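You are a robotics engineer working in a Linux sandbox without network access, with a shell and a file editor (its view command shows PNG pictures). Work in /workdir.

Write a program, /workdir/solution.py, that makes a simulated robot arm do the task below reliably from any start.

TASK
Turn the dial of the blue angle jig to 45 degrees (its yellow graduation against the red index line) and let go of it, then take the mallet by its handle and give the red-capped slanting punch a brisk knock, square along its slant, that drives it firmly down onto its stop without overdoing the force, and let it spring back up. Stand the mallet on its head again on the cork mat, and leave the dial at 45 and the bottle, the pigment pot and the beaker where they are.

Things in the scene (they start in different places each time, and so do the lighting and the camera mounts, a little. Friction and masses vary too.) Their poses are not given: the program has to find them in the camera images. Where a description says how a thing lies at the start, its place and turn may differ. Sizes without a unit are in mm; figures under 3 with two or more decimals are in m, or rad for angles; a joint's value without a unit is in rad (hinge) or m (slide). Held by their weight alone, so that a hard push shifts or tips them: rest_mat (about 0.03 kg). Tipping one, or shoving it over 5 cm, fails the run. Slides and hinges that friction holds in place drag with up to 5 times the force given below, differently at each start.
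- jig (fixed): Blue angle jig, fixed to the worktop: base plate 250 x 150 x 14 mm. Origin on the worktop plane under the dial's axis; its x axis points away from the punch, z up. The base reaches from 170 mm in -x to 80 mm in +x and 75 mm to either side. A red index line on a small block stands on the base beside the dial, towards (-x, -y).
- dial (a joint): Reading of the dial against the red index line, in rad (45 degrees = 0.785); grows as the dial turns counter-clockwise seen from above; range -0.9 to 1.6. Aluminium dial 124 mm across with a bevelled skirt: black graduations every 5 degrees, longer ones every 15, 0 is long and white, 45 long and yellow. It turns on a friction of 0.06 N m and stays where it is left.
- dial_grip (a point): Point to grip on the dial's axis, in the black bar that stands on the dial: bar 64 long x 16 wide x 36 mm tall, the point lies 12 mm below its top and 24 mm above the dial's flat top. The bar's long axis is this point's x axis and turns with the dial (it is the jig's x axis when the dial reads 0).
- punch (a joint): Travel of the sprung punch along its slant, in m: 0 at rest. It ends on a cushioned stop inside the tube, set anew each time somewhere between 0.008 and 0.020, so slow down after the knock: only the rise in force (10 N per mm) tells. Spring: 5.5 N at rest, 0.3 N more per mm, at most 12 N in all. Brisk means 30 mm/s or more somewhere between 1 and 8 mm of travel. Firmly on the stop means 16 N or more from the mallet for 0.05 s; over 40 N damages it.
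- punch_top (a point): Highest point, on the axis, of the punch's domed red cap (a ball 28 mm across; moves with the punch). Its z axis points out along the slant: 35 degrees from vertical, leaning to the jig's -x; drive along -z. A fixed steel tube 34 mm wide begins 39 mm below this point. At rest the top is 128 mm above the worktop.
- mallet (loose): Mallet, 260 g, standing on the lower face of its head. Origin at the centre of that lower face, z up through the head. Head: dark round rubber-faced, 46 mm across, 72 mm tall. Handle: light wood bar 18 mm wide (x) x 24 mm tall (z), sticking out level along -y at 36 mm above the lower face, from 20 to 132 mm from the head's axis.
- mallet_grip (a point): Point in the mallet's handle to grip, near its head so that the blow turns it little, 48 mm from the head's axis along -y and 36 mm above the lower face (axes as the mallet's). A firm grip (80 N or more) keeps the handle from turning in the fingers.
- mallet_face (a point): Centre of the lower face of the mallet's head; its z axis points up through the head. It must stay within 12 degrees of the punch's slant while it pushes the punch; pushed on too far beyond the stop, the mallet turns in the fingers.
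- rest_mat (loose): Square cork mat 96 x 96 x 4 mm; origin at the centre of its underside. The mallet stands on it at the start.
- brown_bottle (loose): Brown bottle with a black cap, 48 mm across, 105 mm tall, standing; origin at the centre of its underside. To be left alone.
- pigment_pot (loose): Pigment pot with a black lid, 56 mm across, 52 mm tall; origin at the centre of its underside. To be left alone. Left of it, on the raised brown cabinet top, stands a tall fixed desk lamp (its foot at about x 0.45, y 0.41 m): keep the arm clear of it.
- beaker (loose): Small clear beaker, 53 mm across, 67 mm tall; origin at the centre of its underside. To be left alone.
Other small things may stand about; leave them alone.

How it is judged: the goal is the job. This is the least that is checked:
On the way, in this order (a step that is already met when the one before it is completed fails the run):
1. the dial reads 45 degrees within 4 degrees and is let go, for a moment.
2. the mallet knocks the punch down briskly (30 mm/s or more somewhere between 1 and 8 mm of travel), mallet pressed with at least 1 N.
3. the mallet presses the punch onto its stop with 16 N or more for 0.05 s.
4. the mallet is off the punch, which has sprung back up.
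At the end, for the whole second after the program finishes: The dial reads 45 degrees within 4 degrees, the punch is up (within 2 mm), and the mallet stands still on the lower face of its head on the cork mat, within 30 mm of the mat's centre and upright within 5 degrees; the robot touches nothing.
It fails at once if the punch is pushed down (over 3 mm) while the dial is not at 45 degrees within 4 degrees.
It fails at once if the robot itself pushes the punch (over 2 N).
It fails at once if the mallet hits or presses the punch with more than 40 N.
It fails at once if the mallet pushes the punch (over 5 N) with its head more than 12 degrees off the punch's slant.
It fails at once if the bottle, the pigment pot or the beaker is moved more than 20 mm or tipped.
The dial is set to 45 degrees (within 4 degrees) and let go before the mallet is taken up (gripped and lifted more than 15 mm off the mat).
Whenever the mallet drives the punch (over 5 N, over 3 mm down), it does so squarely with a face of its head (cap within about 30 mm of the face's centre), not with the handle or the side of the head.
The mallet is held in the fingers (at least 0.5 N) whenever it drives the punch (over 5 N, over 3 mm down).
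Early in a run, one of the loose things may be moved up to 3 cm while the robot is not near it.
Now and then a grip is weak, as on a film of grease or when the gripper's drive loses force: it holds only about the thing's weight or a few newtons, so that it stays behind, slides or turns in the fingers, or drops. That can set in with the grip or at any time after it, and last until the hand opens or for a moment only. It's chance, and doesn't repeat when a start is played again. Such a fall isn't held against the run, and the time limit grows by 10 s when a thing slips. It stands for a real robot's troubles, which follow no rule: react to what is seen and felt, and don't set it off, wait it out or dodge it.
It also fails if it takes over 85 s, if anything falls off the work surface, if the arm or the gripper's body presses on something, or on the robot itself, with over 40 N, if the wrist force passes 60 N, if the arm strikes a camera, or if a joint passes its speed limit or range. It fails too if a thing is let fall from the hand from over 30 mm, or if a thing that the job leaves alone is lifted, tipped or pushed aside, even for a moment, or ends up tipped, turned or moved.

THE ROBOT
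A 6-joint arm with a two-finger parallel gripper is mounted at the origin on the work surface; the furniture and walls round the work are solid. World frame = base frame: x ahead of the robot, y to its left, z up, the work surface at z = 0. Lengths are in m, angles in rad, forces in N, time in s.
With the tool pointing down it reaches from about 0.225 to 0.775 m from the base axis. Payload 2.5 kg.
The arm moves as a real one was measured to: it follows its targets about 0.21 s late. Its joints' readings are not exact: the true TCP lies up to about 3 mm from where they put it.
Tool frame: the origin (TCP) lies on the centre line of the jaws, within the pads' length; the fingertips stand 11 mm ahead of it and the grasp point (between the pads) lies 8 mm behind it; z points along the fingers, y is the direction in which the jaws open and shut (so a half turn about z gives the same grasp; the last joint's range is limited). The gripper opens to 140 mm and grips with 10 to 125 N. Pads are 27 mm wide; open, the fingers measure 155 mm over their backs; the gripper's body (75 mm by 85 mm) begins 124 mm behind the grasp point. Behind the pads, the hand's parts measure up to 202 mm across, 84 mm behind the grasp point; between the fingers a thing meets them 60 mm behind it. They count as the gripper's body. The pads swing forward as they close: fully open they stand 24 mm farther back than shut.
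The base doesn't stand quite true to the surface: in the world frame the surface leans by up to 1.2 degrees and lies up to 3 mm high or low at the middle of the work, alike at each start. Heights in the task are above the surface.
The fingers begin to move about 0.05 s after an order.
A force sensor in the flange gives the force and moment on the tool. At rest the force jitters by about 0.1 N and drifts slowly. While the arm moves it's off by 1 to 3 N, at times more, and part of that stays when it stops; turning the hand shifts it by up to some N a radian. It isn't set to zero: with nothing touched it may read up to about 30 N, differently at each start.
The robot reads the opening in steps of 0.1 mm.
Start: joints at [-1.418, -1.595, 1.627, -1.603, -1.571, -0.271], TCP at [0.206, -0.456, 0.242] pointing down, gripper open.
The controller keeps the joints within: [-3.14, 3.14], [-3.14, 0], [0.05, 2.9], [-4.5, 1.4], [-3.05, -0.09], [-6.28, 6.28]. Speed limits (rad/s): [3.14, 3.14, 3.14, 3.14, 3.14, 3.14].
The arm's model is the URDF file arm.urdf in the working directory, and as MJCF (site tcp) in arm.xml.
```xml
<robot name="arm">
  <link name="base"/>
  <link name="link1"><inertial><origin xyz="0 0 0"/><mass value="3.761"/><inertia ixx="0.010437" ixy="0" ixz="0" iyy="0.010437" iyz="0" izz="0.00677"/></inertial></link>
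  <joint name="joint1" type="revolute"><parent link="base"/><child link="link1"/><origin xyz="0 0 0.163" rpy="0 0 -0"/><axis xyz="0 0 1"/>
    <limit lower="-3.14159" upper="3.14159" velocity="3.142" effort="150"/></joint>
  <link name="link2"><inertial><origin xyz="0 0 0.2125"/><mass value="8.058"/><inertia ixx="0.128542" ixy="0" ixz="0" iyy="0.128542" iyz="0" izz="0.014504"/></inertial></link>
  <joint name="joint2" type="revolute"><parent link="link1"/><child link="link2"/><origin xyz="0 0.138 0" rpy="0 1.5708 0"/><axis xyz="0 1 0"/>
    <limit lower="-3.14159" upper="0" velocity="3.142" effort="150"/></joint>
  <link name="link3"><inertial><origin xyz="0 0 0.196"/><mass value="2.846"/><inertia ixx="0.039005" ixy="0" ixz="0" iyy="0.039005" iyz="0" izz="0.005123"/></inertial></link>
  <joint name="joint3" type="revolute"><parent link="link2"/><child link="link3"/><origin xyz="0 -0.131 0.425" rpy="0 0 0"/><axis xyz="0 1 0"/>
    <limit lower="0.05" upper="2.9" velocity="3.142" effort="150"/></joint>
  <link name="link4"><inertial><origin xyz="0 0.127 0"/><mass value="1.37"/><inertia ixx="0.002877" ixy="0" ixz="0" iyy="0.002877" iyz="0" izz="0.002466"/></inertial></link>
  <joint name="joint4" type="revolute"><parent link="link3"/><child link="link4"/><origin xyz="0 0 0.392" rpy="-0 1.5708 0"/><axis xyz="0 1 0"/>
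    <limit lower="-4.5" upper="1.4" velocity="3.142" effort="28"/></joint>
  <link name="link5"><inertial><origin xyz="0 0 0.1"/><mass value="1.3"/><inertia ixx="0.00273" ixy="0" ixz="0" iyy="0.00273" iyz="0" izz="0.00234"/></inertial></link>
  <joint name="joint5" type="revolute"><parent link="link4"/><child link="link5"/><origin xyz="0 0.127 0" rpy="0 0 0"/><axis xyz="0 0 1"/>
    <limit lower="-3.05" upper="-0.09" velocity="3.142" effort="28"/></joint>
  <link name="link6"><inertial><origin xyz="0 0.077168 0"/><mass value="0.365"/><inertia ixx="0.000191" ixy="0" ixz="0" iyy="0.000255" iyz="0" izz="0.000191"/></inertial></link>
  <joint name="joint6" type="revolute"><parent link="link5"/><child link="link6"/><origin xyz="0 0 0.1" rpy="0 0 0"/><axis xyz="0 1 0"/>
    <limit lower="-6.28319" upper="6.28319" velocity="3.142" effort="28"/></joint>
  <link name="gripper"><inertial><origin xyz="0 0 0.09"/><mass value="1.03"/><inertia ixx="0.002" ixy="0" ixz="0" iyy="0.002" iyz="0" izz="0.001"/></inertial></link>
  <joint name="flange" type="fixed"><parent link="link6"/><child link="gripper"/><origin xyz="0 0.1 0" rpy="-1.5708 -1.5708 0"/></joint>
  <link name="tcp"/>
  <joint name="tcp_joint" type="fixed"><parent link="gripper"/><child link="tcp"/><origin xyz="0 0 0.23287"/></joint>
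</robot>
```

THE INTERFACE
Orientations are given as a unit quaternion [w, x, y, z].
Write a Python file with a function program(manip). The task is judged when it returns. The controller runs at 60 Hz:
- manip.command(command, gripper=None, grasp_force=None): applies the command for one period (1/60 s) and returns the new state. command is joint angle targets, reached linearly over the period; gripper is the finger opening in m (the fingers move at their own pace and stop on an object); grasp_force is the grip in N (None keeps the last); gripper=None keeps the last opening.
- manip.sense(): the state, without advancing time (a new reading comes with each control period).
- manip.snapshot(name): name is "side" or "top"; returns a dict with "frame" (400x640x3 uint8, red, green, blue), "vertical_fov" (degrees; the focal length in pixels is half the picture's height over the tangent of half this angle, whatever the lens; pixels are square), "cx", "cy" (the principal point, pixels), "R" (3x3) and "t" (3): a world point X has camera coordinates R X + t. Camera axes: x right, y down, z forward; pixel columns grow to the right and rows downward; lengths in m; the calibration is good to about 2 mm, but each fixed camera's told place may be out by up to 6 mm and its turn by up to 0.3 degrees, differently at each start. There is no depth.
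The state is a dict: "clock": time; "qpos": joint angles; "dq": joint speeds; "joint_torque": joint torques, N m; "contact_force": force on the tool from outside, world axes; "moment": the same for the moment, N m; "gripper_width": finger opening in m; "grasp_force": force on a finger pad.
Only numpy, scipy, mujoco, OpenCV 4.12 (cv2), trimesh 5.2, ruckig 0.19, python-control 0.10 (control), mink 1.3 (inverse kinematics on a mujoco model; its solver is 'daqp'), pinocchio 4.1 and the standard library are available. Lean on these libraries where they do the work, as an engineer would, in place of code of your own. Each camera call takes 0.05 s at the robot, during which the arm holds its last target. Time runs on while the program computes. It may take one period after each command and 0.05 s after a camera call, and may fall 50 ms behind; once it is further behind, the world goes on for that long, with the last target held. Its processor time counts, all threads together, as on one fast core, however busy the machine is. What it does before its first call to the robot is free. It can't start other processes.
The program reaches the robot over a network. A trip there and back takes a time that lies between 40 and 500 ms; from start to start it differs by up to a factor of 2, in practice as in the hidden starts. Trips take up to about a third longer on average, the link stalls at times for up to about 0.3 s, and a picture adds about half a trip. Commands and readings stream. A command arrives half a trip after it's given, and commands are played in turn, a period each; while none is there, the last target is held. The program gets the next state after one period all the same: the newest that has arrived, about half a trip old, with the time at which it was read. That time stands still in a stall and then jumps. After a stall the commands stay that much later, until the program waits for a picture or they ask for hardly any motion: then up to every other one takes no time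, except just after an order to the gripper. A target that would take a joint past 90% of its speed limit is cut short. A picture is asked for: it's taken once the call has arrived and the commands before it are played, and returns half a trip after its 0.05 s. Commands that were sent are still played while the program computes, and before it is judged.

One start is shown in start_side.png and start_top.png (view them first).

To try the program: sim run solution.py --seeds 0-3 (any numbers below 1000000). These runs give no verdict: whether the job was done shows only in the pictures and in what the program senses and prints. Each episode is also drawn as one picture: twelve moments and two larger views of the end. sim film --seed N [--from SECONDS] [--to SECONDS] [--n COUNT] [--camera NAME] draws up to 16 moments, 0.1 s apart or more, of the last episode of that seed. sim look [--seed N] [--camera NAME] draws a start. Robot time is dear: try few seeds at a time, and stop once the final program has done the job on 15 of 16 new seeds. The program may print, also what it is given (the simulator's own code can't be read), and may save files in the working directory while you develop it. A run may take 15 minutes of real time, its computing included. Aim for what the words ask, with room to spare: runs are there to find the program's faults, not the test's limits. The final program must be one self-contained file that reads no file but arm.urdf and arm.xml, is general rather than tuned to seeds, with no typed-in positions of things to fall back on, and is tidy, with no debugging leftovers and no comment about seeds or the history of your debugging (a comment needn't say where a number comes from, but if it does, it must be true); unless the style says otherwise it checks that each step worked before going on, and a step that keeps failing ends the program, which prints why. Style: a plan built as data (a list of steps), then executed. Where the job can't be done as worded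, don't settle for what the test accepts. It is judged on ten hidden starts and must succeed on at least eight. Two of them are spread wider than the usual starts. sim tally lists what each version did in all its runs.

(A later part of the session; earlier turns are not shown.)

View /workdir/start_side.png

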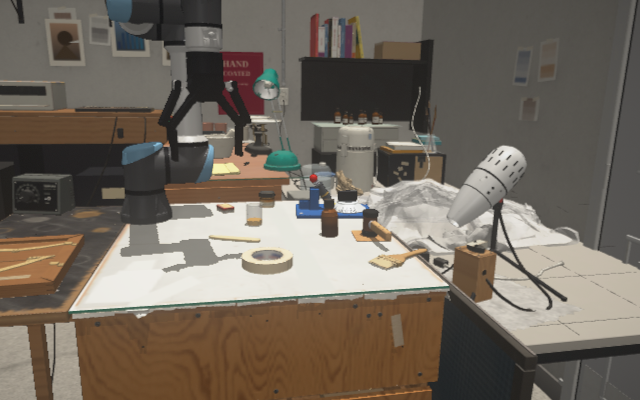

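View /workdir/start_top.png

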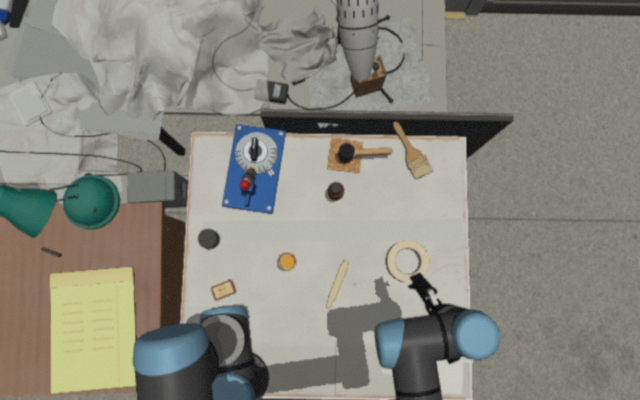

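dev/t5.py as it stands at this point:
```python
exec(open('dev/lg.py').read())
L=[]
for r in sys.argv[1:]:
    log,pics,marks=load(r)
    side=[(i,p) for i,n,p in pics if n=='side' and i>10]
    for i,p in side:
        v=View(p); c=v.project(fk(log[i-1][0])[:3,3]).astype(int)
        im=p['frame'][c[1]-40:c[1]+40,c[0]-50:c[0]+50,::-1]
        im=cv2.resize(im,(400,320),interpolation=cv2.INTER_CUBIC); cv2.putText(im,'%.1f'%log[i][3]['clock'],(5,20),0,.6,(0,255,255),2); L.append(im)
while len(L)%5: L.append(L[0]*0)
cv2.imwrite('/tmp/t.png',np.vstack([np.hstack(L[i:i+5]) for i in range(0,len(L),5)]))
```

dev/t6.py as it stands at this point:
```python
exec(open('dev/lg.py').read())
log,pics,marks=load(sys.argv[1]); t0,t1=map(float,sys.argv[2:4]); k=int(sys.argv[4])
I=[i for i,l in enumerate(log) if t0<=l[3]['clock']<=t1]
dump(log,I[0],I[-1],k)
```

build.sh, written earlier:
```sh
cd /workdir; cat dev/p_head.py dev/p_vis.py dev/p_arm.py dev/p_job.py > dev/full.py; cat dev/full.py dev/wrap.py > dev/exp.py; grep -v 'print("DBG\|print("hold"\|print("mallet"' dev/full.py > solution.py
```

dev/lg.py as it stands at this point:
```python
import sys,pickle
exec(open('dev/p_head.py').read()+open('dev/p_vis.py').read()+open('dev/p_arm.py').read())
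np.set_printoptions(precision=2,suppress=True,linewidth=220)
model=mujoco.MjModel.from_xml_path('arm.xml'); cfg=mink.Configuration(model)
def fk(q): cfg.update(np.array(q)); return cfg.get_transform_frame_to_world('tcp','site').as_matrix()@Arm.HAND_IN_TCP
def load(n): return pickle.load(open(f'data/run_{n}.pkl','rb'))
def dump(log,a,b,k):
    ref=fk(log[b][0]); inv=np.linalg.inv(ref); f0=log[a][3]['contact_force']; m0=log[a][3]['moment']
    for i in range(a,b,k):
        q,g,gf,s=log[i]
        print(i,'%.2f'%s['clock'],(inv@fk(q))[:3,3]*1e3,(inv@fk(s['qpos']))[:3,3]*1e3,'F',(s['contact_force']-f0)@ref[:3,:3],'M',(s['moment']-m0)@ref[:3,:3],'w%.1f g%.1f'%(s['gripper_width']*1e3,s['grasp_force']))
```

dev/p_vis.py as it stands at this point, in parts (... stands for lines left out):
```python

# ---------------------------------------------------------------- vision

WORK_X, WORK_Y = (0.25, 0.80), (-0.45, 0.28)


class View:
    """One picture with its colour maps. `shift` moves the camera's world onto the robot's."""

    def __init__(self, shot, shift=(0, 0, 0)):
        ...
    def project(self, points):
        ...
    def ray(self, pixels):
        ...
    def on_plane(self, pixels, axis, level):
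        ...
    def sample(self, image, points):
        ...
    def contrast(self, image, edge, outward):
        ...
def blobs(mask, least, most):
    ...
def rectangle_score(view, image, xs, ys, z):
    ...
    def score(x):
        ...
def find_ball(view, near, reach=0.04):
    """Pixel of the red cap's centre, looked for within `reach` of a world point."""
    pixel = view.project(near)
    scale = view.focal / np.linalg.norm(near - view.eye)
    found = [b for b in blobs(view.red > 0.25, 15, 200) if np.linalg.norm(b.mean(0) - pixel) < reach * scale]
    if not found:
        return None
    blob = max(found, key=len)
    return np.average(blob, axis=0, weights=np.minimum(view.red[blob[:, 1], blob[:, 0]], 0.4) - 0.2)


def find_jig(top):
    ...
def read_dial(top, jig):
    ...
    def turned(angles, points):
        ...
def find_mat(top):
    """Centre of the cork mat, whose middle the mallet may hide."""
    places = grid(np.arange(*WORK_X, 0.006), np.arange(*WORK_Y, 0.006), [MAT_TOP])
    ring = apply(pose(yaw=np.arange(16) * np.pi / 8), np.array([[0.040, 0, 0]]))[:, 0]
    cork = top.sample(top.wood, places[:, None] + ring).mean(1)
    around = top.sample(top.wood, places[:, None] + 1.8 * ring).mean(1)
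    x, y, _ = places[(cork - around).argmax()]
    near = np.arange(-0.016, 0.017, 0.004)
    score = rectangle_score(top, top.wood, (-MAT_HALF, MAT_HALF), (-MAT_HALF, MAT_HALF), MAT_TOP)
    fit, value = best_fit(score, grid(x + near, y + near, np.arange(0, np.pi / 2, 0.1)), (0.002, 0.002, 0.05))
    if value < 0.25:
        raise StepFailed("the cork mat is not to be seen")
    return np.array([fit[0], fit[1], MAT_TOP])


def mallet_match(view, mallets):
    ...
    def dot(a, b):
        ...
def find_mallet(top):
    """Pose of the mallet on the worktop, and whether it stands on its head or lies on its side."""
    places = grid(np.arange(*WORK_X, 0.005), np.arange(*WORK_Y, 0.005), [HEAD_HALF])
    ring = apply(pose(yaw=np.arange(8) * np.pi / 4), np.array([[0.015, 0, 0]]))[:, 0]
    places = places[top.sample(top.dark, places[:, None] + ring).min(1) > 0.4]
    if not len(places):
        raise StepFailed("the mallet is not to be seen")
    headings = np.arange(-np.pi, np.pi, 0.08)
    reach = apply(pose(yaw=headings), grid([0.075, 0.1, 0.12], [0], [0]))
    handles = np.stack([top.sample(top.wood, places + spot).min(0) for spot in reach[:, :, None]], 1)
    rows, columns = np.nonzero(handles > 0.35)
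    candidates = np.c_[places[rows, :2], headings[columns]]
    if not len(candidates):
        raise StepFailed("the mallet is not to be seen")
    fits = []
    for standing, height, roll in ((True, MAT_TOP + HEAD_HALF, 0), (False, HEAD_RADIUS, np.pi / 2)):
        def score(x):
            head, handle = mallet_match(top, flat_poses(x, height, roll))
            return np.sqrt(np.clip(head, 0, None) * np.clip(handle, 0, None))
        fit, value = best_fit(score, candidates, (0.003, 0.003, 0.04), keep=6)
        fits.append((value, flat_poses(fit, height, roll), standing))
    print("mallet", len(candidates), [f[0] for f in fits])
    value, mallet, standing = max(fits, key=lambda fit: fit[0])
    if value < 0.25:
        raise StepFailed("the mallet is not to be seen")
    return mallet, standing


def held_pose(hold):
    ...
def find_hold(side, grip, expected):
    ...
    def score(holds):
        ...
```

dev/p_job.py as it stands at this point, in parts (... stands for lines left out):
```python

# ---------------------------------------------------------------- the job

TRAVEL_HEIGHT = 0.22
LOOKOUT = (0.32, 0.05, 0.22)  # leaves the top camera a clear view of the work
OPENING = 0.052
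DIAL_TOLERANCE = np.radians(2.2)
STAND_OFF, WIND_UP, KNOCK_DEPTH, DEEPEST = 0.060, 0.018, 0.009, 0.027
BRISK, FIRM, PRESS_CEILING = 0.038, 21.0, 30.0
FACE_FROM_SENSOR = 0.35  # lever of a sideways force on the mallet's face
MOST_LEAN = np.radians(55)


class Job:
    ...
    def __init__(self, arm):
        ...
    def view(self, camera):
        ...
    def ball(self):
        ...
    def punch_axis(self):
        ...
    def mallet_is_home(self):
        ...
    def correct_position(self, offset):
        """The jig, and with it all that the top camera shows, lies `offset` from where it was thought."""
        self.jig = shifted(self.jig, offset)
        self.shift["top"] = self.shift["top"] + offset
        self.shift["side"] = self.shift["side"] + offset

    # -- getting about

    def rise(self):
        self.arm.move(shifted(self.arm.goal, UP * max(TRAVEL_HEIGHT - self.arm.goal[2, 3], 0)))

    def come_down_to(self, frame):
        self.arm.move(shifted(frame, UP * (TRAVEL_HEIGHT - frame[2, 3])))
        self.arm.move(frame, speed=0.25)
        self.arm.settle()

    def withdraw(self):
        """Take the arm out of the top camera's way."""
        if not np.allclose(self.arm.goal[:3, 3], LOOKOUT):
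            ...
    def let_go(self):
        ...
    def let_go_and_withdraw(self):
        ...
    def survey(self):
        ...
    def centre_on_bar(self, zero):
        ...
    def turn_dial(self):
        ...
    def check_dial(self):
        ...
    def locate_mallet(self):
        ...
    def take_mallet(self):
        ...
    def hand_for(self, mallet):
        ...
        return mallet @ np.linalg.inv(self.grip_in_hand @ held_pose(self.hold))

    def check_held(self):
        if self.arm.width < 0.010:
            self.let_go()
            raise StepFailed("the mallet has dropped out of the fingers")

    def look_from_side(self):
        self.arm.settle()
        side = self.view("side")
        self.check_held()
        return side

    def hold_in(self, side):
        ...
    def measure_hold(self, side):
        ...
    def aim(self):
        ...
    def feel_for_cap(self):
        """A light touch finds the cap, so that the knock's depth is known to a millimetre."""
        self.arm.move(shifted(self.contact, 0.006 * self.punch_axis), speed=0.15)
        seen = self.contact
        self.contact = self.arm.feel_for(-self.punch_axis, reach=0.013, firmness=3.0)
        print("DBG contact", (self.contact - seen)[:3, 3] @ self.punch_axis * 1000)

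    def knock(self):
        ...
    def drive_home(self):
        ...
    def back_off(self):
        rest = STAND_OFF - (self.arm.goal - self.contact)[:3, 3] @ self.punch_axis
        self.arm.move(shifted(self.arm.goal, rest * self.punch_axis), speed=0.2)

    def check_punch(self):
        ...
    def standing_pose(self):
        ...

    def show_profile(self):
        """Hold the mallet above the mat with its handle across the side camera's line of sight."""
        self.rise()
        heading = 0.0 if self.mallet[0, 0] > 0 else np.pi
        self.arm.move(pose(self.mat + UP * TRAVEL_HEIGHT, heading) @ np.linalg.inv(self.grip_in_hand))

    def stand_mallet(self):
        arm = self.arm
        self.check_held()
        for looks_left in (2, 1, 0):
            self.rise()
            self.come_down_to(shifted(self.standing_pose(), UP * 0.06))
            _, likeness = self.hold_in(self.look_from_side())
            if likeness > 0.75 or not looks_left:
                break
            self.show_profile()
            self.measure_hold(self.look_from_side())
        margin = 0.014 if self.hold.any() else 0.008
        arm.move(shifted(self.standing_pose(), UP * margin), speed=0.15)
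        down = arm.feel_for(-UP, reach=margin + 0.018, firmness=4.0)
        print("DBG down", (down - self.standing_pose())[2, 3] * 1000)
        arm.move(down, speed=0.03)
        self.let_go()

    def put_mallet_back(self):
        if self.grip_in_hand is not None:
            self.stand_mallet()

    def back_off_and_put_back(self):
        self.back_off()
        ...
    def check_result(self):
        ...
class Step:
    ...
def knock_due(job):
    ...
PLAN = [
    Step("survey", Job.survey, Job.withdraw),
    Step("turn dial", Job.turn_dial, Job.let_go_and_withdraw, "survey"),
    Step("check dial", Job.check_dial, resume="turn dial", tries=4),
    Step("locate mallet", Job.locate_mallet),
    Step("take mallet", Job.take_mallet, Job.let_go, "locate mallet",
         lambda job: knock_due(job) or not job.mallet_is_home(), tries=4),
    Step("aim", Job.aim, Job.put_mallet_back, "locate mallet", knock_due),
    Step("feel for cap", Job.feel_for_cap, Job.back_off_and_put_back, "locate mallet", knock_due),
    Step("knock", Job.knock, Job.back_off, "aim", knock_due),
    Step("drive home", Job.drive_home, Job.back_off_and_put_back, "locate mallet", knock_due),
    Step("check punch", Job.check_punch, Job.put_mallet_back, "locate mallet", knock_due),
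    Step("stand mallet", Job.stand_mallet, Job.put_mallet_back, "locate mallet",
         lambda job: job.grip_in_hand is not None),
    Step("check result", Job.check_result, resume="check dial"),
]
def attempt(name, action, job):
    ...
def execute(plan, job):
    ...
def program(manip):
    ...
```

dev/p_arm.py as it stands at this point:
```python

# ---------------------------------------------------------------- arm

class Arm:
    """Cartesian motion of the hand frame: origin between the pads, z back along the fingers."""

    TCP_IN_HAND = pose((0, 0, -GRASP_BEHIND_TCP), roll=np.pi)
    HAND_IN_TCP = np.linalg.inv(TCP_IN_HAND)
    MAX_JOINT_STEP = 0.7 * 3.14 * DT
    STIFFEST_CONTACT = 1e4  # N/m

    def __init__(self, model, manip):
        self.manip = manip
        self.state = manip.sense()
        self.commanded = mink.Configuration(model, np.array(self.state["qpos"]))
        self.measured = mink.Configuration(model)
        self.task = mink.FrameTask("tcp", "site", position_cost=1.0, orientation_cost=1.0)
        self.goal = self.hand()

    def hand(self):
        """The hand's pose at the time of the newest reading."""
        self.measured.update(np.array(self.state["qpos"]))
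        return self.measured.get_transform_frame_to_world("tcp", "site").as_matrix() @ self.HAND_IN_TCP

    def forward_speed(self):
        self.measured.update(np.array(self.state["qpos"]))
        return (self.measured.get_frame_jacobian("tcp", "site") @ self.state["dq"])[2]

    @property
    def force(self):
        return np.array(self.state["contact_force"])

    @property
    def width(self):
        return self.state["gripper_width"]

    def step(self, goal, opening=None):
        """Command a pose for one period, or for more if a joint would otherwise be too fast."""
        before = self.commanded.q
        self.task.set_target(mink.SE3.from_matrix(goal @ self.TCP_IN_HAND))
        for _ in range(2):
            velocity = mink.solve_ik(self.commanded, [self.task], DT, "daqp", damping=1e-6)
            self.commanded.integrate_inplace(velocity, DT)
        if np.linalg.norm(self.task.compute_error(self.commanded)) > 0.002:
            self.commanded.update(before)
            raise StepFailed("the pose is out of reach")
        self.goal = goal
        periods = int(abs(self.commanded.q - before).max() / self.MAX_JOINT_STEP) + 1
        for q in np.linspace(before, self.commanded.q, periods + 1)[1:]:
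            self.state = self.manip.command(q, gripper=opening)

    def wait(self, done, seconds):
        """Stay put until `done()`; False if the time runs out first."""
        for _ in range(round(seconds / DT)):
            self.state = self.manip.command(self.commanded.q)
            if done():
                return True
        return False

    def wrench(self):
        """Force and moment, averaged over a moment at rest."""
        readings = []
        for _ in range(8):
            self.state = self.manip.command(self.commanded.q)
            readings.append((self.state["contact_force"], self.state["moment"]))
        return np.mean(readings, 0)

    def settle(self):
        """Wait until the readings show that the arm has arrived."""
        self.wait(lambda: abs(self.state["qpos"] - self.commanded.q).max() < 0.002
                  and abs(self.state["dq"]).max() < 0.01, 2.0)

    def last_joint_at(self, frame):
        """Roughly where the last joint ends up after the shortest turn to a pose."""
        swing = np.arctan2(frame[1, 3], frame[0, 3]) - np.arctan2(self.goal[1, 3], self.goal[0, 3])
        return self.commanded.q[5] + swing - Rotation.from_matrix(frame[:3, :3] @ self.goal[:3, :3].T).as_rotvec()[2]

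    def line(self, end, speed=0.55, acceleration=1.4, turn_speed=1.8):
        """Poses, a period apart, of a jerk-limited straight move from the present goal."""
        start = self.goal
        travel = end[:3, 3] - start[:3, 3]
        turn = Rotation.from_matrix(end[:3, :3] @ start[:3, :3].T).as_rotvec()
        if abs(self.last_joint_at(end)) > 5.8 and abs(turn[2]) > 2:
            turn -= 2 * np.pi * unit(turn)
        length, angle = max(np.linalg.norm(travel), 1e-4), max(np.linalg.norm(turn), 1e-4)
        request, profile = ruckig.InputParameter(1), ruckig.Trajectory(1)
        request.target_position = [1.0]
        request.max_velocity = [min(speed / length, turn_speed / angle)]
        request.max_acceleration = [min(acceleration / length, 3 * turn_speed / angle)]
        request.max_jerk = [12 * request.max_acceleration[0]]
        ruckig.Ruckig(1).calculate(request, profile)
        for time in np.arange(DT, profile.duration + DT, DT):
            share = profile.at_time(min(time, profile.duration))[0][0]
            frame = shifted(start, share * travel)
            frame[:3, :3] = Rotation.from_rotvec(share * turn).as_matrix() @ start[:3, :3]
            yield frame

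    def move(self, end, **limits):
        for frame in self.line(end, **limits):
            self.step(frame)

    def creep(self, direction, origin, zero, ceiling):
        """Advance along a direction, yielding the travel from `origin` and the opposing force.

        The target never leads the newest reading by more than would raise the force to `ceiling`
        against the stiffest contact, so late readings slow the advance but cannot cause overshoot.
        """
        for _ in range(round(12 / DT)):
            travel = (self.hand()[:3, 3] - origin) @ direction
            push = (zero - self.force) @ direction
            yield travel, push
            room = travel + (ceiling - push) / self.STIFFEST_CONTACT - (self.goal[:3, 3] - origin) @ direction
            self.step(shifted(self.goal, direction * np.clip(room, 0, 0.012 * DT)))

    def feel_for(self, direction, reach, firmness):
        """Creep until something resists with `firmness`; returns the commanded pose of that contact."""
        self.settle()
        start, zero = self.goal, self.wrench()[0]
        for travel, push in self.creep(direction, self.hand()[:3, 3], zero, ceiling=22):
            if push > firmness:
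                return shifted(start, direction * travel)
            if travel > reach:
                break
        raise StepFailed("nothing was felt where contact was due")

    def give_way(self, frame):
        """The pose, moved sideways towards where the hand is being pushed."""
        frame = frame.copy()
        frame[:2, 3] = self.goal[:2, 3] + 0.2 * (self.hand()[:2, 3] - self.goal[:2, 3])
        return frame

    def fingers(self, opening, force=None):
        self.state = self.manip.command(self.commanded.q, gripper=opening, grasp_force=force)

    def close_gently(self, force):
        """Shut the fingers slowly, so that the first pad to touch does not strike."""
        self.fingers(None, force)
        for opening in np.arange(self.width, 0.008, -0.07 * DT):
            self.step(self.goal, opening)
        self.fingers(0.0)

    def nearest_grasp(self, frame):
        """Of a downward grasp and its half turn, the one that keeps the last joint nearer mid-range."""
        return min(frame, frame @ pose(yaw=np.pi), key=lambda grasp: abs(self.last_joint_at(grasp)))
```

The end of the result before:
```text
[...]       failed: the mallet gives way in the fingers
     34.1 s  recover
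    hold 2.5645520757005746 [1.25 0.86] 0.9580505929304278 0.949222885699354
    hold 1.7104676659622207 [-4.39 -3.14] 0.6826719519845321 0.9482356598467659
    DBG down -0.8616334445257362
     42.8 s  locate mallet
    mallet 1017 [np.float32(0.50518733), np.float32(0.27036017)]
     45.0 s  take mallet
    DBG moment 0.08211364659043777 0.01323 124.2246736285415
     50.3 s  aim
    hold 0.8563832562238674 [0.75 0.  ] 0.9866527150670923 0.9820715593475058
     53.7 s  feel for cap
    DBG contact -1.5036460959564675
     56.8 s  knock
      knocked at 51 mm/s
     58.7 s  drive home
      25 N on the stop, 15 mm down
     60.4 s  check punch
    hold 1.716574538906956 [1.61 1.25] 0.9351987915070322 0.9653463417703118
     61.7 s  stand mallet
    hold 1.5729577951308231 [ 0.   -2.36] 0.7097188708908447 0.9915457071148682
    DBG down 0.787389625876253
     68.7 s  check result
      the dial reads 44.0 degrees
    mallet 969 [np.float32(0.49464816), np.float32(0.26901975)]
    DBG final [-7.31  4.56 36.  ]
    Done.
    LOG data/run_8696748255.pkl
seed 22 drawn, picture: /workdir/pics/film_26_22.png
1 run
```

```bash
cd /workdir; python dev/t5.py 8437604135; python dev/t6.py 8437604135 18 28 12 | cut -c1-140;python dev/t6.py 8518420218 27 29.3 6 | cut -c1-140; sim film --seed 20 --from 21 --to 32 --n 12; sim film --seed 21 --from 27.5 --to 29.2 --n 8
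```

View /tmp/t.png

View /workdir/pics/film_24_20.png

View /workdir/pics/film_25_21.png

```text
1006 18.01 [  42.63   34.31 -145.24] [  46.24   35.67 -163.04] F [0. 0. 0.] M [0. 0. 0.] w13.2 g124.3
1018 18.18 [ 29.17  28.57 -76.69] [  46.12   35.43 -161.89] F [ 0.65  0.2  -0.65] M [-0.01 -0.   -0.01] w13.2 g124.3
1030 18.41 [ 16.5   23.18 -12.22] [  40.38   33.25 -133.24] F [ 1.09  0.69 -2.57] M [-0.01 -0.02  0.01] w13.2 g124.3
1042 18.58 [13.81 22.03  1.5 ] [ 28.69  30.01 -78.26] F [-0.42 -1.73  0.4 ] M [0.01 0.01 0.  ] w13.2 g124.3
1054 18.79 [14.55 11.    1.29] [ 17.32  25.14 -20.33] F [0.37 0.   1.17] M [-0.02  0.01 -0.  ] w13.2 g124.3
1066 19.00 [ 17.11 -27.07   0.57] [14.46 21.71 -2.17] F [-0.61  1.35  0.8 ] M [0.12 0.02 0.01] w13.2 g124.3
1078 19.22 [ 20.27 -74.21  -0.32] [14.98  4.95  0.49] F [-0.54  2.8  -0.14] M [0.1  0.01 0.06] w13.2 g124.4
1090 19.41 [  23.44 -121.36   -1.22] [ 16.69 -30.72   0.76] F [ 0.67 -1.32  3.02] M [-0.27  0.26  0.1 ] w18.0 g2.7
1102 19.62 [  26.6  -168.5    -2.11] [ 19.92 -78.28   0.22] F [ 5.51 -0.83 -1.17] M [-0.58 -0.54  0.04] w18.0 g2.7
1114 19.82 [  29.76 -215.62   -3.  ] [  23.39 -125.27   -0.52] F [ 7.45 -3.22  1.52] M [-0.82 -0.72  0.08] w18.0 g3.2
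1126 20.01 [  32.13 -250.8    -3.67] [  26.96 -170.53   -1.47] F [ 8.99 -2.57 -1.85] M [-0.79 -1.04  0.09] w18.0 g2.5
1138 20.22 [  32.68 -259.05   -3.82] [  30.71 -218.04   -2.73] F [12.66 -1.26 -2.3 ] M [-0.84 -1.45  0.1 ] w18.0 g1.7
1150 20.42 [  32.68 -259.05   -3.82] [  32.51 -247.1    -2.92] F [17.42  6.06  3.65] M [ 2.65 -1.27 -0.84] w18.1 g18.3
1162 20.60 [  32.68 -259.05   -3.82] [  32.43 -255.69   -2.56] F [13.25  8.18  5.79] M [ 2.94 -0.19 -0.76] w18.1 g20.7
1174 20.82 [  32.68 -259.05   -3.82] [  32.35 -257.87   -2.75] F [12.57  7.35  5.4 ] M [ 2.39 -0.04 -0.56] w18.1 g18.9
1186 21.01 [  32.68 -259.05   -3.82] [  32.35 -258.14   -2.75] F [12.64  7.57  5.79] M [ 2.45 -0.05 -0.59] w18.1 g19.2
1198 21.21 [  32.68 -259.05   -3.82] [  32.35 -258.18   -2.74] F [12.73  7.53  5.93] M [ 2.49 -0.04 -0.61] w18.1 g19.3
1210 21.41 [  32.68 -259.05   -3.82] [  32.35 -258.16   -2.74] F [12.81  7.51  5.88] M [ 2.48 -0.04 -0.61] w18.1 g19.3
1222 21.61 [  32.68 -259.05   -3.82] [  32.36 -258.17   -2.75] F [12.79  7.44  5.77] M [ 2.49 -0.04 -0.61] w18.1 g19.3
1234 21.82 [  32.68 -259.05   -3.82] [  32.38 -258.16   -2.77] F [12.82  7.49  5.82] M [ 2.49 -0.04 -0.61] w18.1 g19.3
1246 22.01 [  32.68 -259.05   -3.82] [  32.35 -258.18   -2.73] F [12.73  7.74  5.97] M [ 2.47 -0.05 -0.61] w18.1 g19.3
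1258 22.20 [  32.68 -259.05   -3.82] [  32.36 -258.16   -2.74] F [12.87  7.57  5.8 ] M [ 2.48 -0.03 -0.61] w18.1 g19.3
1270 22.73 [  32.72 -255.92   -3.7 ] [  32.36 -258.17   -2.75] F [12.85  7.64  5.92] M [ 2.49 -0.03 -0.61] w18.1 g19.3
1282 22.93 [  33.04 -229.18   -2.67] [  32.37 -258.     -2.75] F [12.55  6.92  5.87] M [ 2.37 -0.05 -0.56] w18.1 g19.2
1294 23.12 [  33.59 -183.47   -0.91] [  32.48 -250.81   -2.76] F [13.01  0.47  4.29] M [ 0.16 -0.61  0.06] w18.0 g7.2
1306 23.32 [  34.15 -136.96    0.88] [  32.95 -224.29   -2.12] F [12.79 -0.98 -2.41] M [-0.52 -1.4   0.19] w18.0 g1.2
1318 23.51 [ 34.71 -90.45   2.67] [  33.06 -183.75   -0.25] F [11.57 -2.96  0.9 ] M [-0.09 -1.25  0.21] w18.0 g2.0
1330 23.58 [ 35.27 -43.93   4.46] [  33.17 -166.68    0.47] F [11.27 -2.21  1.62] M [ 0.15 -1.15  0.21] w18.0 g2.4
1342 23.92 [35.83  2.57  6.25] [  34.4  -100.33    2.29] F [ 8.74 -1.17  2.56] M [ 0.78 -1.12  0.23] w18.0 g2.7
1354 24.12 [36.25 37.52  7.6 ] [ 34.52 -77.21   3.51] F [ 6.11 -1.5   3.45] M [ 0.61 -1.07  0.28] w18.0 g3.1
1366 24.32 [36.35 45.87  7.92] [ 34.63 -36.11   5.28] F [ 4.41 -0.91  2.84] M [ 0.85 -1.12  0.24] w18.0 g3.2
1378 24.51 [39.8  47.34 -9.61] [35.16  5.92  6.64] F [ 4.22 -0.27  3.39] M [ 1.11 -1.16  0.12] w18.0 g2.1
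1390 24.73 [ 49.27  51.37 -57.86] [36.16 36.72  7.39] F [2.56 3.6  8.4 ] M [ 0.86 -1.04  0.06] w18.0 g0.0
1402 24.92 [ 56.93  54.63 -96.82] [37.05 44.7   4.1 ] F [1.29 2.76 9.02] M [ 0.71 -0.98  0.06] w18.0 g0.0
1414 25.12 [ 57.5   54.87 -99.73] [ 42.73  48.99 -25.07] F [2.03 2.96 8.6 ] M [ 0.73 -1.02  0.07] w18.0 g0.0
1426 25.32 [ 57.5   54.87 -99.73] [ 51.67  53.03 -70.51] F [1.27 3.76 5.55] M [ 0.82 -1.12  0.08] w18.0 g0.0
1438 25.52 [ 57.5   54.87 -99.73] [ 56.41  54.44 -94.11] F [1.49 2.42 7.82] M [ 0.81 -1.09  0.08] w18.0 g0.0
1450 25.72 [ 57.5   54.87 -99.73] [ 57.33  54.79 -98.77] F [1.95 3.21 8.17] M [ 0.76 -1.05  0.07] w18.0 g0.0
1462 26.21 [ 57.34  54.81 -98.91] [ 57.5   54.87 -99.75] F [1.87 3.36 8.29] M [ 0.75 -1.04  0.07] w18.0 g0.0
1474 26.43 [ 50.62  51.95 -64.72] [ 57.5   54.87 -99.72] F [1.67 3.21 8.34] M [ 0.75 -1.05  0.06] w18.0 g0.0
1486 26.62 [39.14 47.06 -6.27] [ 56.47  54.24 -94.19] F [2.27 3.85 6.73] M [ 0.87 -1.14  0.08] w18.0 g0.0
1498 26.82 [36.35 45.87  7.92] [ 48.99  51.83 -56.79] F [1.83 2.73 6.85] M [ 0.8  -1.07  0.06] w18.0 g0.0
1510 27.03 [33.77 42.61  7.36] [39.68 48.29 -9.85] F [1.1  2.48 7.95] M [ 0.68 -0.94  0.06] w18.0 g0.0
1522 27.23 [25.67 32.4   5.59] [36.74 46.2   4.75] F [2.72 3.92 7.72] M [ 0.8  -1.05  0.06] w18.0 g0.0
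1534 27.43 [19.01 23.99  4.14] [33.02 41.55  6.03] F [2.67 3.62 8.27] M [ 0.77 -1.07  0.03] w18.0 g0.0
1546 27.62 [12.3  15.52  2.68] [26.26 32.75  5.11] F [1.82 3.55 7.84] M [ 0.53 -0.92 -0.05] w18.0 g0.0
1558 27.83 [5.59 7.05 1.22] [18.99 23.29  3.45] F [0.48 3.7  6.72] M [ 0.39 -0.8  -0.12] w18.0 g0.0
1526 27.03 [-377.86  -18.06  130.54] [-377.96  -18.24  130.04] F [0. 0. 0.] M [0. 0. 0.] w13.2 g124.6
1532 27.14 [-377.51  -18.04  130.53] [-377.93  -18.25  130.06] F [-0.26  0.09  0.61] M [-0.    0.01 -0.  ] w13.2 g124.6
1538 27.23 [-369.25  -17.65  130.3 ] [-377.93  -18.23  130.1 ] F [-0.2   0.42  0.34] M [-0.01  0.   -0.  ] w13.2 g124.6
1544 27.34 [-347.12  -16.59  129.68] [-377.92  -18.26  130.06] F [-0.21  0.14  0.38] M [-0.    0.03  0.02] w13.2 g124.6
1550 27.43 [-311.    -14.86  128.67] [-376.91  -18.21  129.96] F [-0.25 -0.61  0.39] M [-0.04  0.13  0.08] w13.2 g124.6
1556 27.54 [-262.    -12.52  127.31] [-369.75  -17.82  129.82] F [-1.78 -1.89  0.22] M [-0.03  0.22  0.14] w13.2 g124.6
1562 27.63 [-209.3   -10.    125.84] [-355.49  -16.89  129.51] F [-2.16 -1.26 -0.58] M [-0.01  0.31  0.19] w13.2 g124.6
1568 27.73 [-156.59   -7.48  124.37] [-328.27  -14.93  129.02] F [-0.58  1.14  0.03] M [0.11 0.35 0.2 ] w13.2 g124.6
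1574 27.83 [-103.98   -4.97  122.9 ] [-289.03  -12.04  128.56] F [-3.53 -0.27  2.57] M [0.33 0.22 0.19] w13.2 g124.6
1580 27.93 [-57.42  -2.74 121.6 ] [-242.17   -8.85  127.99] F [-2.21 -1.7  -1.32] M [0.58 0.03 0.18] w13.2 g124.6
1586 28.03 [-24.49  -1.17 120.68] [-191.63   -5.73  127.33] F [-0.98 -2.99  0.34] M [ 0.82 -0.12  0.21] w13.2 g124.6
1592 28.14 [ -5.53  -0.26 120.15] [-135.58   -2.52  126.54] F [-0.86  0.97  1.03] M [ 1.11 -0.43  0.24] w13.2 g124.5
1598 28.23 [ -0.06  -0.   120.  ] [-91.33  -0.5  125.42] F [0.57 2.76 0.11] M [ 1.31 -0.79  0.24] w15.9 g54.3
1604 28.32 [ -0.    -0.   119.17] [-57.71   0.5  123.97] F [0.52 0.95 2.12] M [ 1.4  -0.79  0.29] w18.0 g2.1
1610 28.43 [ -0.    -0.   108.66] [-25.01   0.72 121.74] F [ 1.15  1.35 -1.5 ] M [ 1.5  -0.6   0.31] w18.0 g1.9
1616 28.53 [-0.   -0.   86.07] [-10.41   0.3  120.12] F [ 2.59 -0.88 -2.14] M [ 1.52 -1.29  0.33] w18.0 g3.3
1622 28.62 [-0.   -0.   61.07] [ -4.25   0.1  118.9 ] F [ 1.84 -0.22  1.31] M [ 1.46 -1.22  0.29] w18.0 g3.2
1628 28.73 [-0.   -0.   36.07] [ -1.34   0.12 111.64] F [ 1.51 -0.4   1.54] M [ 1.48 -0.9   0.3 ] w18.0 g3.2
1634 28.84 [-0.   -0.   12.89] [-0.26  0.23 94.88] F [0.62 0.72 1.54] M [ 1.49 -0.61  0.31] w18.0 g3.0
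1640 28.93 [-0.   -0.    1.19] [ 0.11  0.32 78.16] F [ 0.82 -0.48  1.27] M [ 1.49 -0.57  0.32] w18.0 g1.8
1646 29.04 [ 0. -0.  0.] [ 0.33  0.41 51.5 ] F [ 0.58  0.18 -0.3 ] M [ 1.49 -0.58  0.31] w18.0 g1.5
picture: /workdir/pics/part_1_20.png
picture: /workdir/pics/part_2_21.png
```

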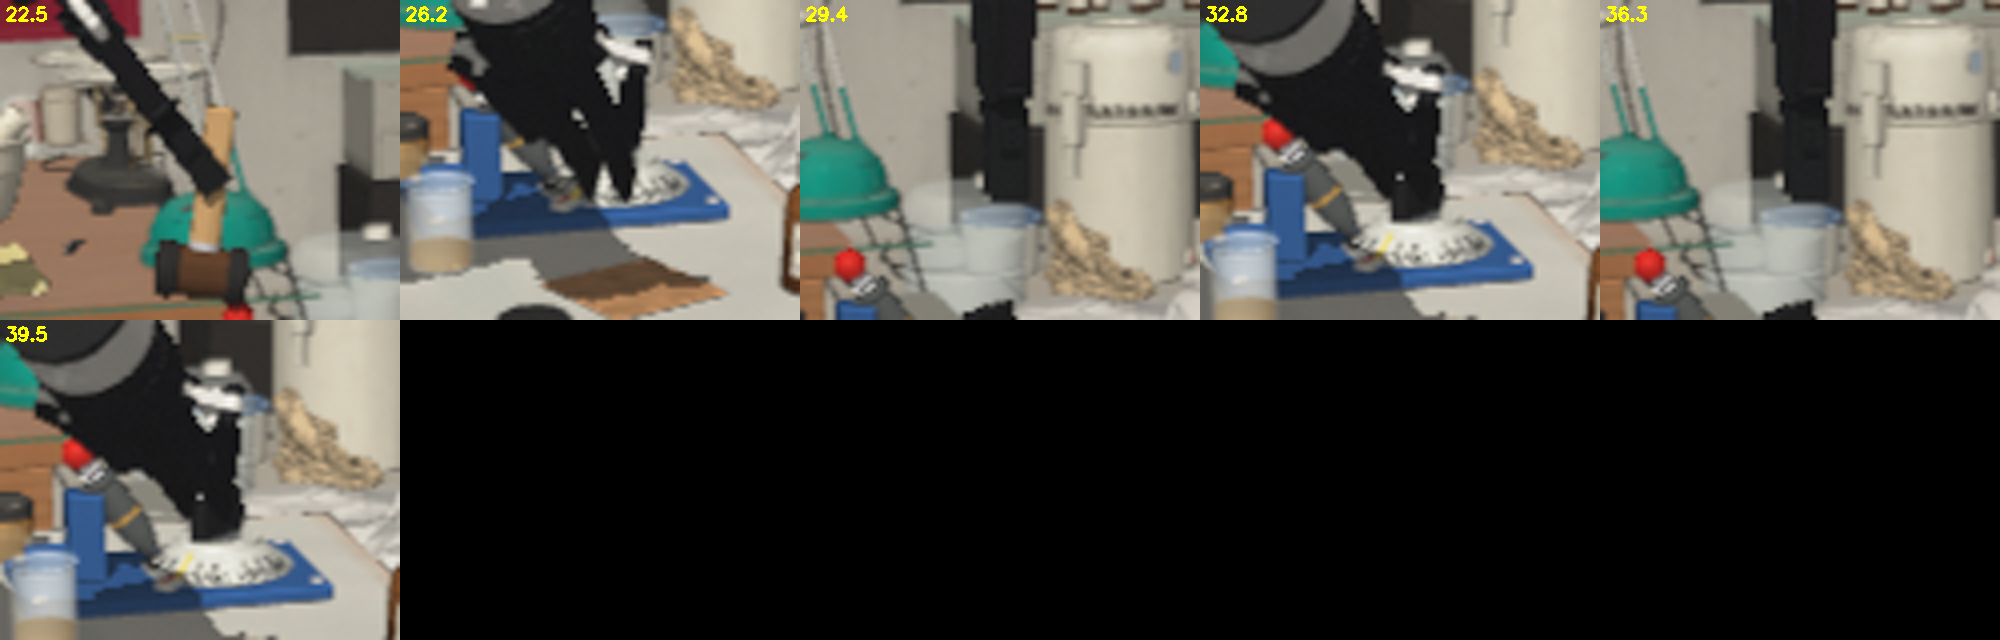

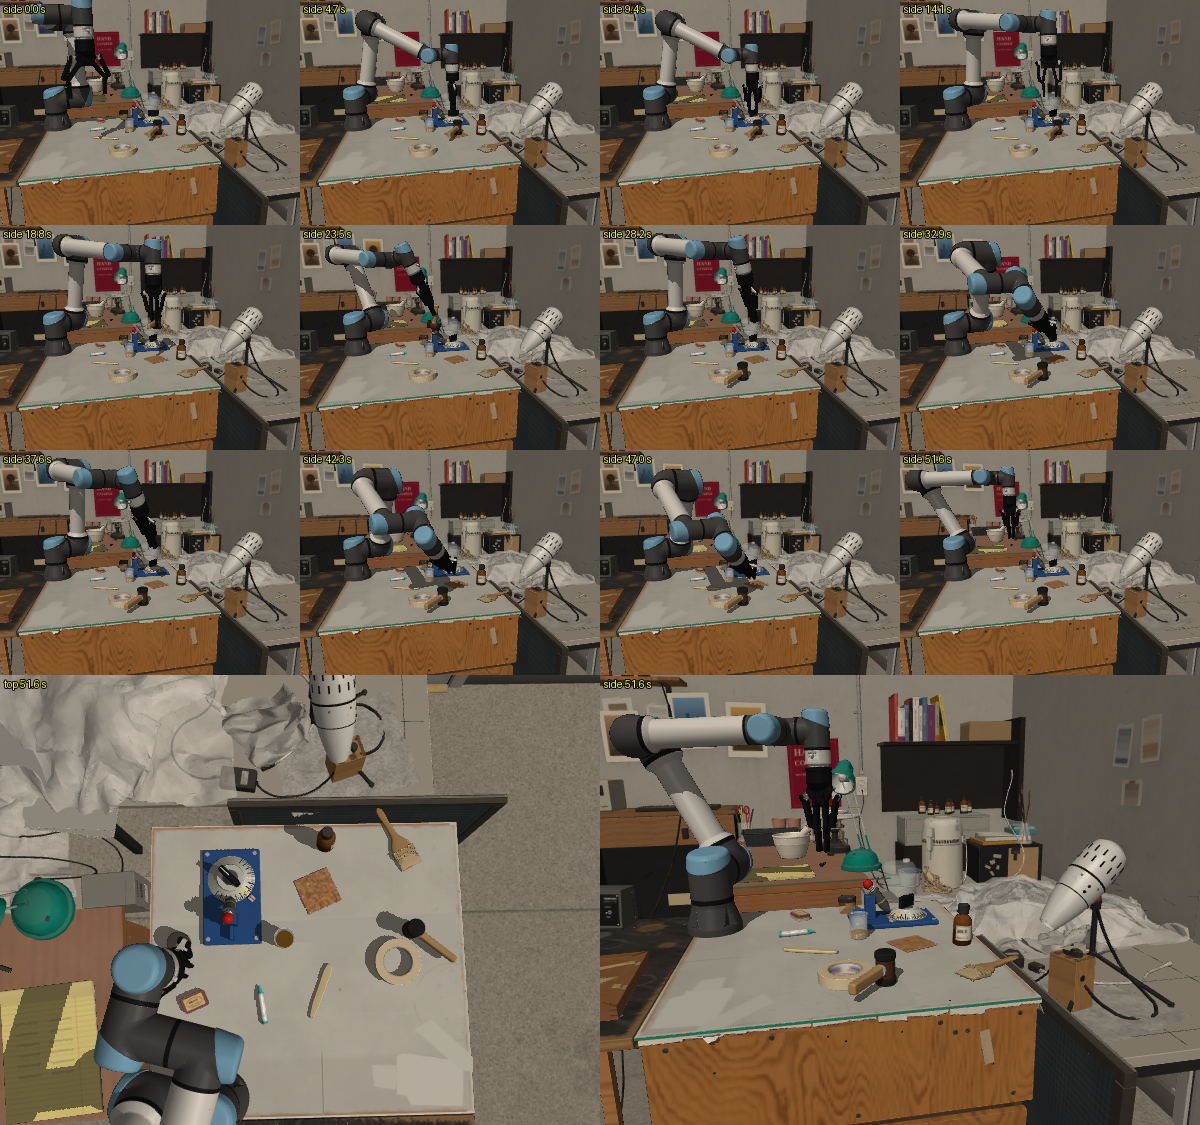

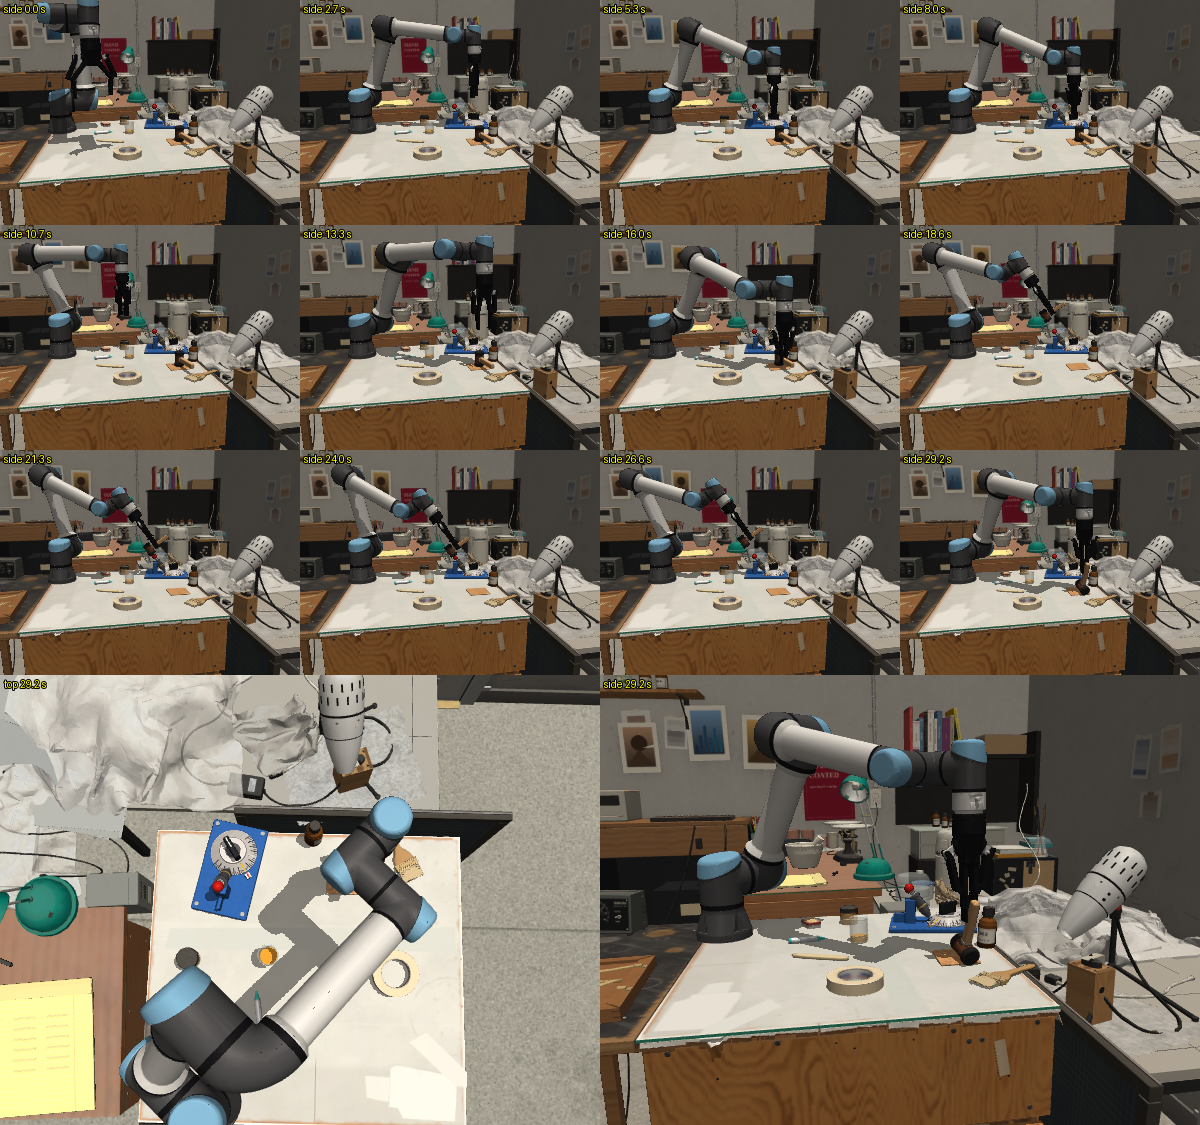

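```bash
cd /workdir; python - <<'E'
s=open('dev/p_vis.py').read()
s=s.replace("WORK_X, WORK_Y = (0.25, 0.80), (-0.45, 0.28)","WORK_X, WORK_Y = (0.25, 0.78), (-0.58, 0.28)  # the region that is searched")
s=s.replace('''    if value < 0.25:
        raise StepFailed("the mallet is''','''    if value < 0.3:
        raise StepFailed("the mallet is''')
open('dev/p_vis.py','w').write(s)
s=open('dev/p_job.py').read()
s=s.replace("TRAVEL_HEIGHT = 0.22","TRAVEL_HEIGHT = 0.20\nCARRY_HEIGHT = 0.25  # clears the punch even if the mallet swings head down").replace("= 0.060, 0.018","= 0.100, 0.018")
s=s.replace('''    def rise(self):
        self.arm.move(shifted(self.arm.goal, UP * max(TRAVEL_HEIGHT - self.arm.goal[2, 3], 0)))

    def come_down_to(self, frame):
        self.arm.move(shifted(frame, UP * (TRAVEL_HEIGHT - frame[2, 3])))
''','''    def above(self, frame):
        height = TRAVEL_HEIGHT if self.grip_in_hand is None else CARRY_HEIGHT
        return shifted(frame, UP * max(height - frame[2, 3], 0))

    def rise(self):
        self.arm.move(self.above(self.arm.goal))

    def come_down_to(self, frame):
        self.arm.move(self.above(frame))
''')
s=s.replace('''    def look_from_side(self):''','''    def ease_towards(self, frame, swing_moment=0.06):
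        """Move the mallet without turning it; stops and returns False if it is felt to swing or to strike."""
        arm = self.arm
        (force, moment), width = arm.wrench(), arm.width
        felt = np.zeros(3)
        peak = 0  # DBG
        for goal in [*arm.line(frame, speed=0.11, acceleration=0.35), *[frame] * 20]:
            arm.step(goal)
            felt += 0.4 * (arm.state["moment"] - moment - felt)
            peak = max(peak, np.linalg.norm(felt))  # DBG
            if (np.linalg.norm(felt) > swing_moment or abs(arm.width - width) > 0.002
                    or np.linalg.norm(arm.force - force) > 10):
                print("DBG tripped", felt, arm.width, arm.force - force)
                return False
        print("DBG peak", peak)
        return True

    def look_from_side(self):''')
s=s.replace('''        self.arm.move(shifted(self.contact, 0.006 * self.punch_axis), speed=0.15)
        seen = self.contact
''','''        if not self.ease_towards(shifted(self.contact, 0.005 * self.punch_axis)):
            raise StepFailed("the mallet was felt to shift on the way in")
        seen = self.contact  # DBG
''').replace("reach=0.013","reach=0.012")
s=s.replace("rest * self.punch_axis), speed=0.2)","rest * self.punch_axis), speed=0.3)")
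s=s.replace("self.mat + UP * TRAVEL_HEIGHT, heading","self.mat + UP * CARRY_HEIGHT, heading")
a=s.index("    def stand_mallet"); b=s.index("    def put_mallet_back")
s=s[:a]+'''    def lower_over_mat(self, wary):
        """Bring the mallet to just above the mat; False if, being wary, it is seen or felt to have shifted."""
        self.rise()
        self.arm.move(self.above(self.standing_pose()))
        _, likeness = self.hold_in(self.look_from_side())
        if wary and likeness < 0.75:
            return False
        margin = 0.014 if self.hold.any() else 0.007
        swing_moment = 0.06 + 0.1 * abs(np.sin(self.hold[0])) if wary else np.inf
        return self.ease_towards(shifted(self.standing_pose(), UP * margin), swing_moment) or not wary

    def stand_mallet(self):
        self.check_held()
        for wary in (True, True, False):
            if self.lower_over_mat(wary):
                break
            self.show_profile()
            self.measure_hold(self.look_from_side())
        lowest = shifted(self.standing_pose(), -UP * 0.012)
        down = self.arm.feel_for(-UP, reach=(self.arm.goal - lowest)[2, 3], firmness=4.0)
        print("DBG down", None if down is None else (down - self.standing_pose())[2, 3] * 1000)
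        if down is not None:  # a weak grip lets the mallet come to rest without a felt contact
            self.arm.move(down, speed=0.03)
        self.let_go()

'''+s[b:]
s=s.replace('''        self.contact = self.arm.feel_for(-self.punch_axis, reach=0.012, firmness=3.0)
''','''        contact = self.arm.feel_for(-self.punch_axis, reach=0.012, firmness=3.0)
        if contact is None:
            raise StepFailed("the cap was not felt where it was seen")
        self.contact = contact
''')
open('dev/p_job.py','w').write(s)
s=open('dev/p_arm.py').read()
s=s.replace('''        raise StepFailed("nothing was felt where contact was due")''','''        return None''').replace("returns the commanded pose of that contact.","returns the pose of that contact, or None.")
open('dev/p_arm.py','w').write(s)
E
sed -i 's/grep -v .*dev\/full.py > sol/grep -v '"'"'DBG\\|print("hold"\\|print("mallet"'"'"' dev\/full.py > sol/' dev/build.sh; cat dev/build.sh
sh dev/build.sh
cat > dev/mk.sh <<'E'
(cat dev/exp.py; echo "FAULT = $2"; cat dev/inject.py) > dev/$1.py; sim run dev/$1.py --seeds $3 > /tmp/$1.txt
E
sh dev/mk.sh fa "('aim', 1.3, 99, 0.0)" 20;  sh dev/mk.sh fb "('stand mallet', 1.0, 0.35, 0.0178)" 21; cat /tmp/f[ab].txt
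```

```text
cd /workdir; cat dev/p_head.py dev/p_vis.py dev/p_arm.py dev/p_job.py > dev/full.py; cat dev/full.py dev/wrap.py > dev/exp.py; grep -v 'DBG\|print("hold"\|print("mallet"' dev/full.py > solution.py
seed 20: ran (61.42 s, 0.28 s of it while the program computed)
  peaks (forces smoothed over 0.04 s; joint_speed as a share of its limit): {'wrist_N': 25.95, 'joint_speed': 0.61}
  printed:
      0.0 s  survey
      0.0 s  turn dial
    DBG offset [2.3623 8.908 ] {'top': array([-0.0004,  0.    ,  0.    ]), 'side': array([0.0004, 0.    , 0.0059])} -0.3627314794499614
      9.3 s  check dial
      the dial reads 45.5 degrees
     11.2 s  locate mallet
    mallet 569 [np.float32(0.5036894), np.float32(0.24588543)]
     11.2 s  take mallet
    DBG moment 0.10141832140759628 0.01323 124.36932453900226
     17.5 s  aim
    hold -0.4209353319244416 [2.39 0.  ] 1.3863007100191103 0.981214858558533
      failed: the mallet has slipped in the fingers
     20.7 s  recover
    hold -0.5645520757005743 [-3.68  0.  ] 1.131089172334429 0.9945713322352108
    DBG peak 0.02335653255422396
    DBG down 0.37923446916784953
     28.8 s  locate mallet
    mallet 667 [np.float32(0.5151907), np.float32(0.24570328)]
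     31.1 s  take mallet
    DBG moment 0.09922398842817745 0.01323 124.35582505175262
     36.7 s  aim
    hold -0.15202246320638166 [2.68 0.  ] 1.4017444003776327 0.9676172973463871
     39.9 s  feel for cap
    DBG peak 0.016391119480118954
    DBG contact -1.5229026021579053
     43.7 s  knock
      knocked at 54 mm/s
     45.6 s  drive home
      25 N on the stop, 17 mm down
     47.8 s  check punch
    hold -0.8624901291686025 [ 2.75 -0.93] 1.3862922460412492 0.9560456465364331
     49.2 s  stand mallet
    hold -0.2895323340377792 [-4.57 -0.36] 1.1035877942826176 0.9799554725701223
    DBG peak 0.021578707334832813
    DBG down 0.5773112559496335
     57.1 s  check result
      the dial reads 45.5 degrees
    mallet 524 [np.float32(0.49847433), np.float32(0.24390288)]
    DBG final [ 7.05 -0.95 36.  ]
    Done.
    LOG data/run_8965226874.pkl
seed 20 drawn, picture: /workdir/pics/film_27_20.png
1 run
seed 21: ran (37.52 s, 0.33 s of it while the program computed)
  peaks (forces smoothed over 0.04 s; joint_speed as a share of its limit): {'wrist_N': 21.84, 'joint_speed': 0.58}
  printed:
      0.0 s  survey
      0.0 s  turn dial
    DBG offset [-1.7124 -2.7691] {'top': array([-0.0043,  0.    ,  0.    ]), 'side': array([0.0043, 0.    , 0.0089])} -16.767416475866455
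      8.7 s  check dial
      the dial reads 44.4 degrees
     10.6 s  locate mallet
    mallet 1068 [np.float32(0.4253541), np.float32(0.2297948)]
     10.6 s  take mallet
    DBG moment 0.13213483353099997 0.012825 125.87840655163745
     16.3 s  aim
    hold -2.129104151401149 [ 5.64 -2.  ] 1.1921041779336639 0.96873066653051
     19.0 s  feel for cap
    DBG peak 0.02946614663350626
    DBG contact 0.19280477639830412
     22.3 s  knock
      knocked at 57 mm/s
     24.1 s  drive home
      24 N on the stop, 16 mm down
     25.8 s  check punch
    hold -1.297938053468028 [ 4.68 -1.82] 1.2510578878730259 0.9691237958728081
     27.2 s  stand mallet
    hold -94.28572430757856 [-10.43 -23.07] 1.0954935801964019 0.13341533092447294
    hold -92.86478897565412 [-10.   -21.75] 0.6920527189322477 0.3348507037279602
      the mallet sits -93 degrees off level in the fingers
      failed: the pose is out of reach
     32.9 s  recover
      failed: the pose is out of reach
     33.0 s  locate mallet
    mallet 977 [np.float32(0.26146936), np.float32(0.24603102)]
      failed: the mallet is not to be seen
     35.0 s  locate mallet
    mallet 948 [np.float32(0.26068062), np.float32(0.25184208)]
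      failed: the mallet is not to be seen
     35.0 s  locate mallet
    mallet 936 [np.float32(0.2648871), np.float32(0.25357562)]
      failed: the mallet is not to be seen
    Giving up: 'locate mallet' failed 3 times; last because the mallet is not to be seen.
    LOG data/run_9058651976.pkl
seed 21 drawn, picture: /workdir/pics/film_28_21.png
1 run
```

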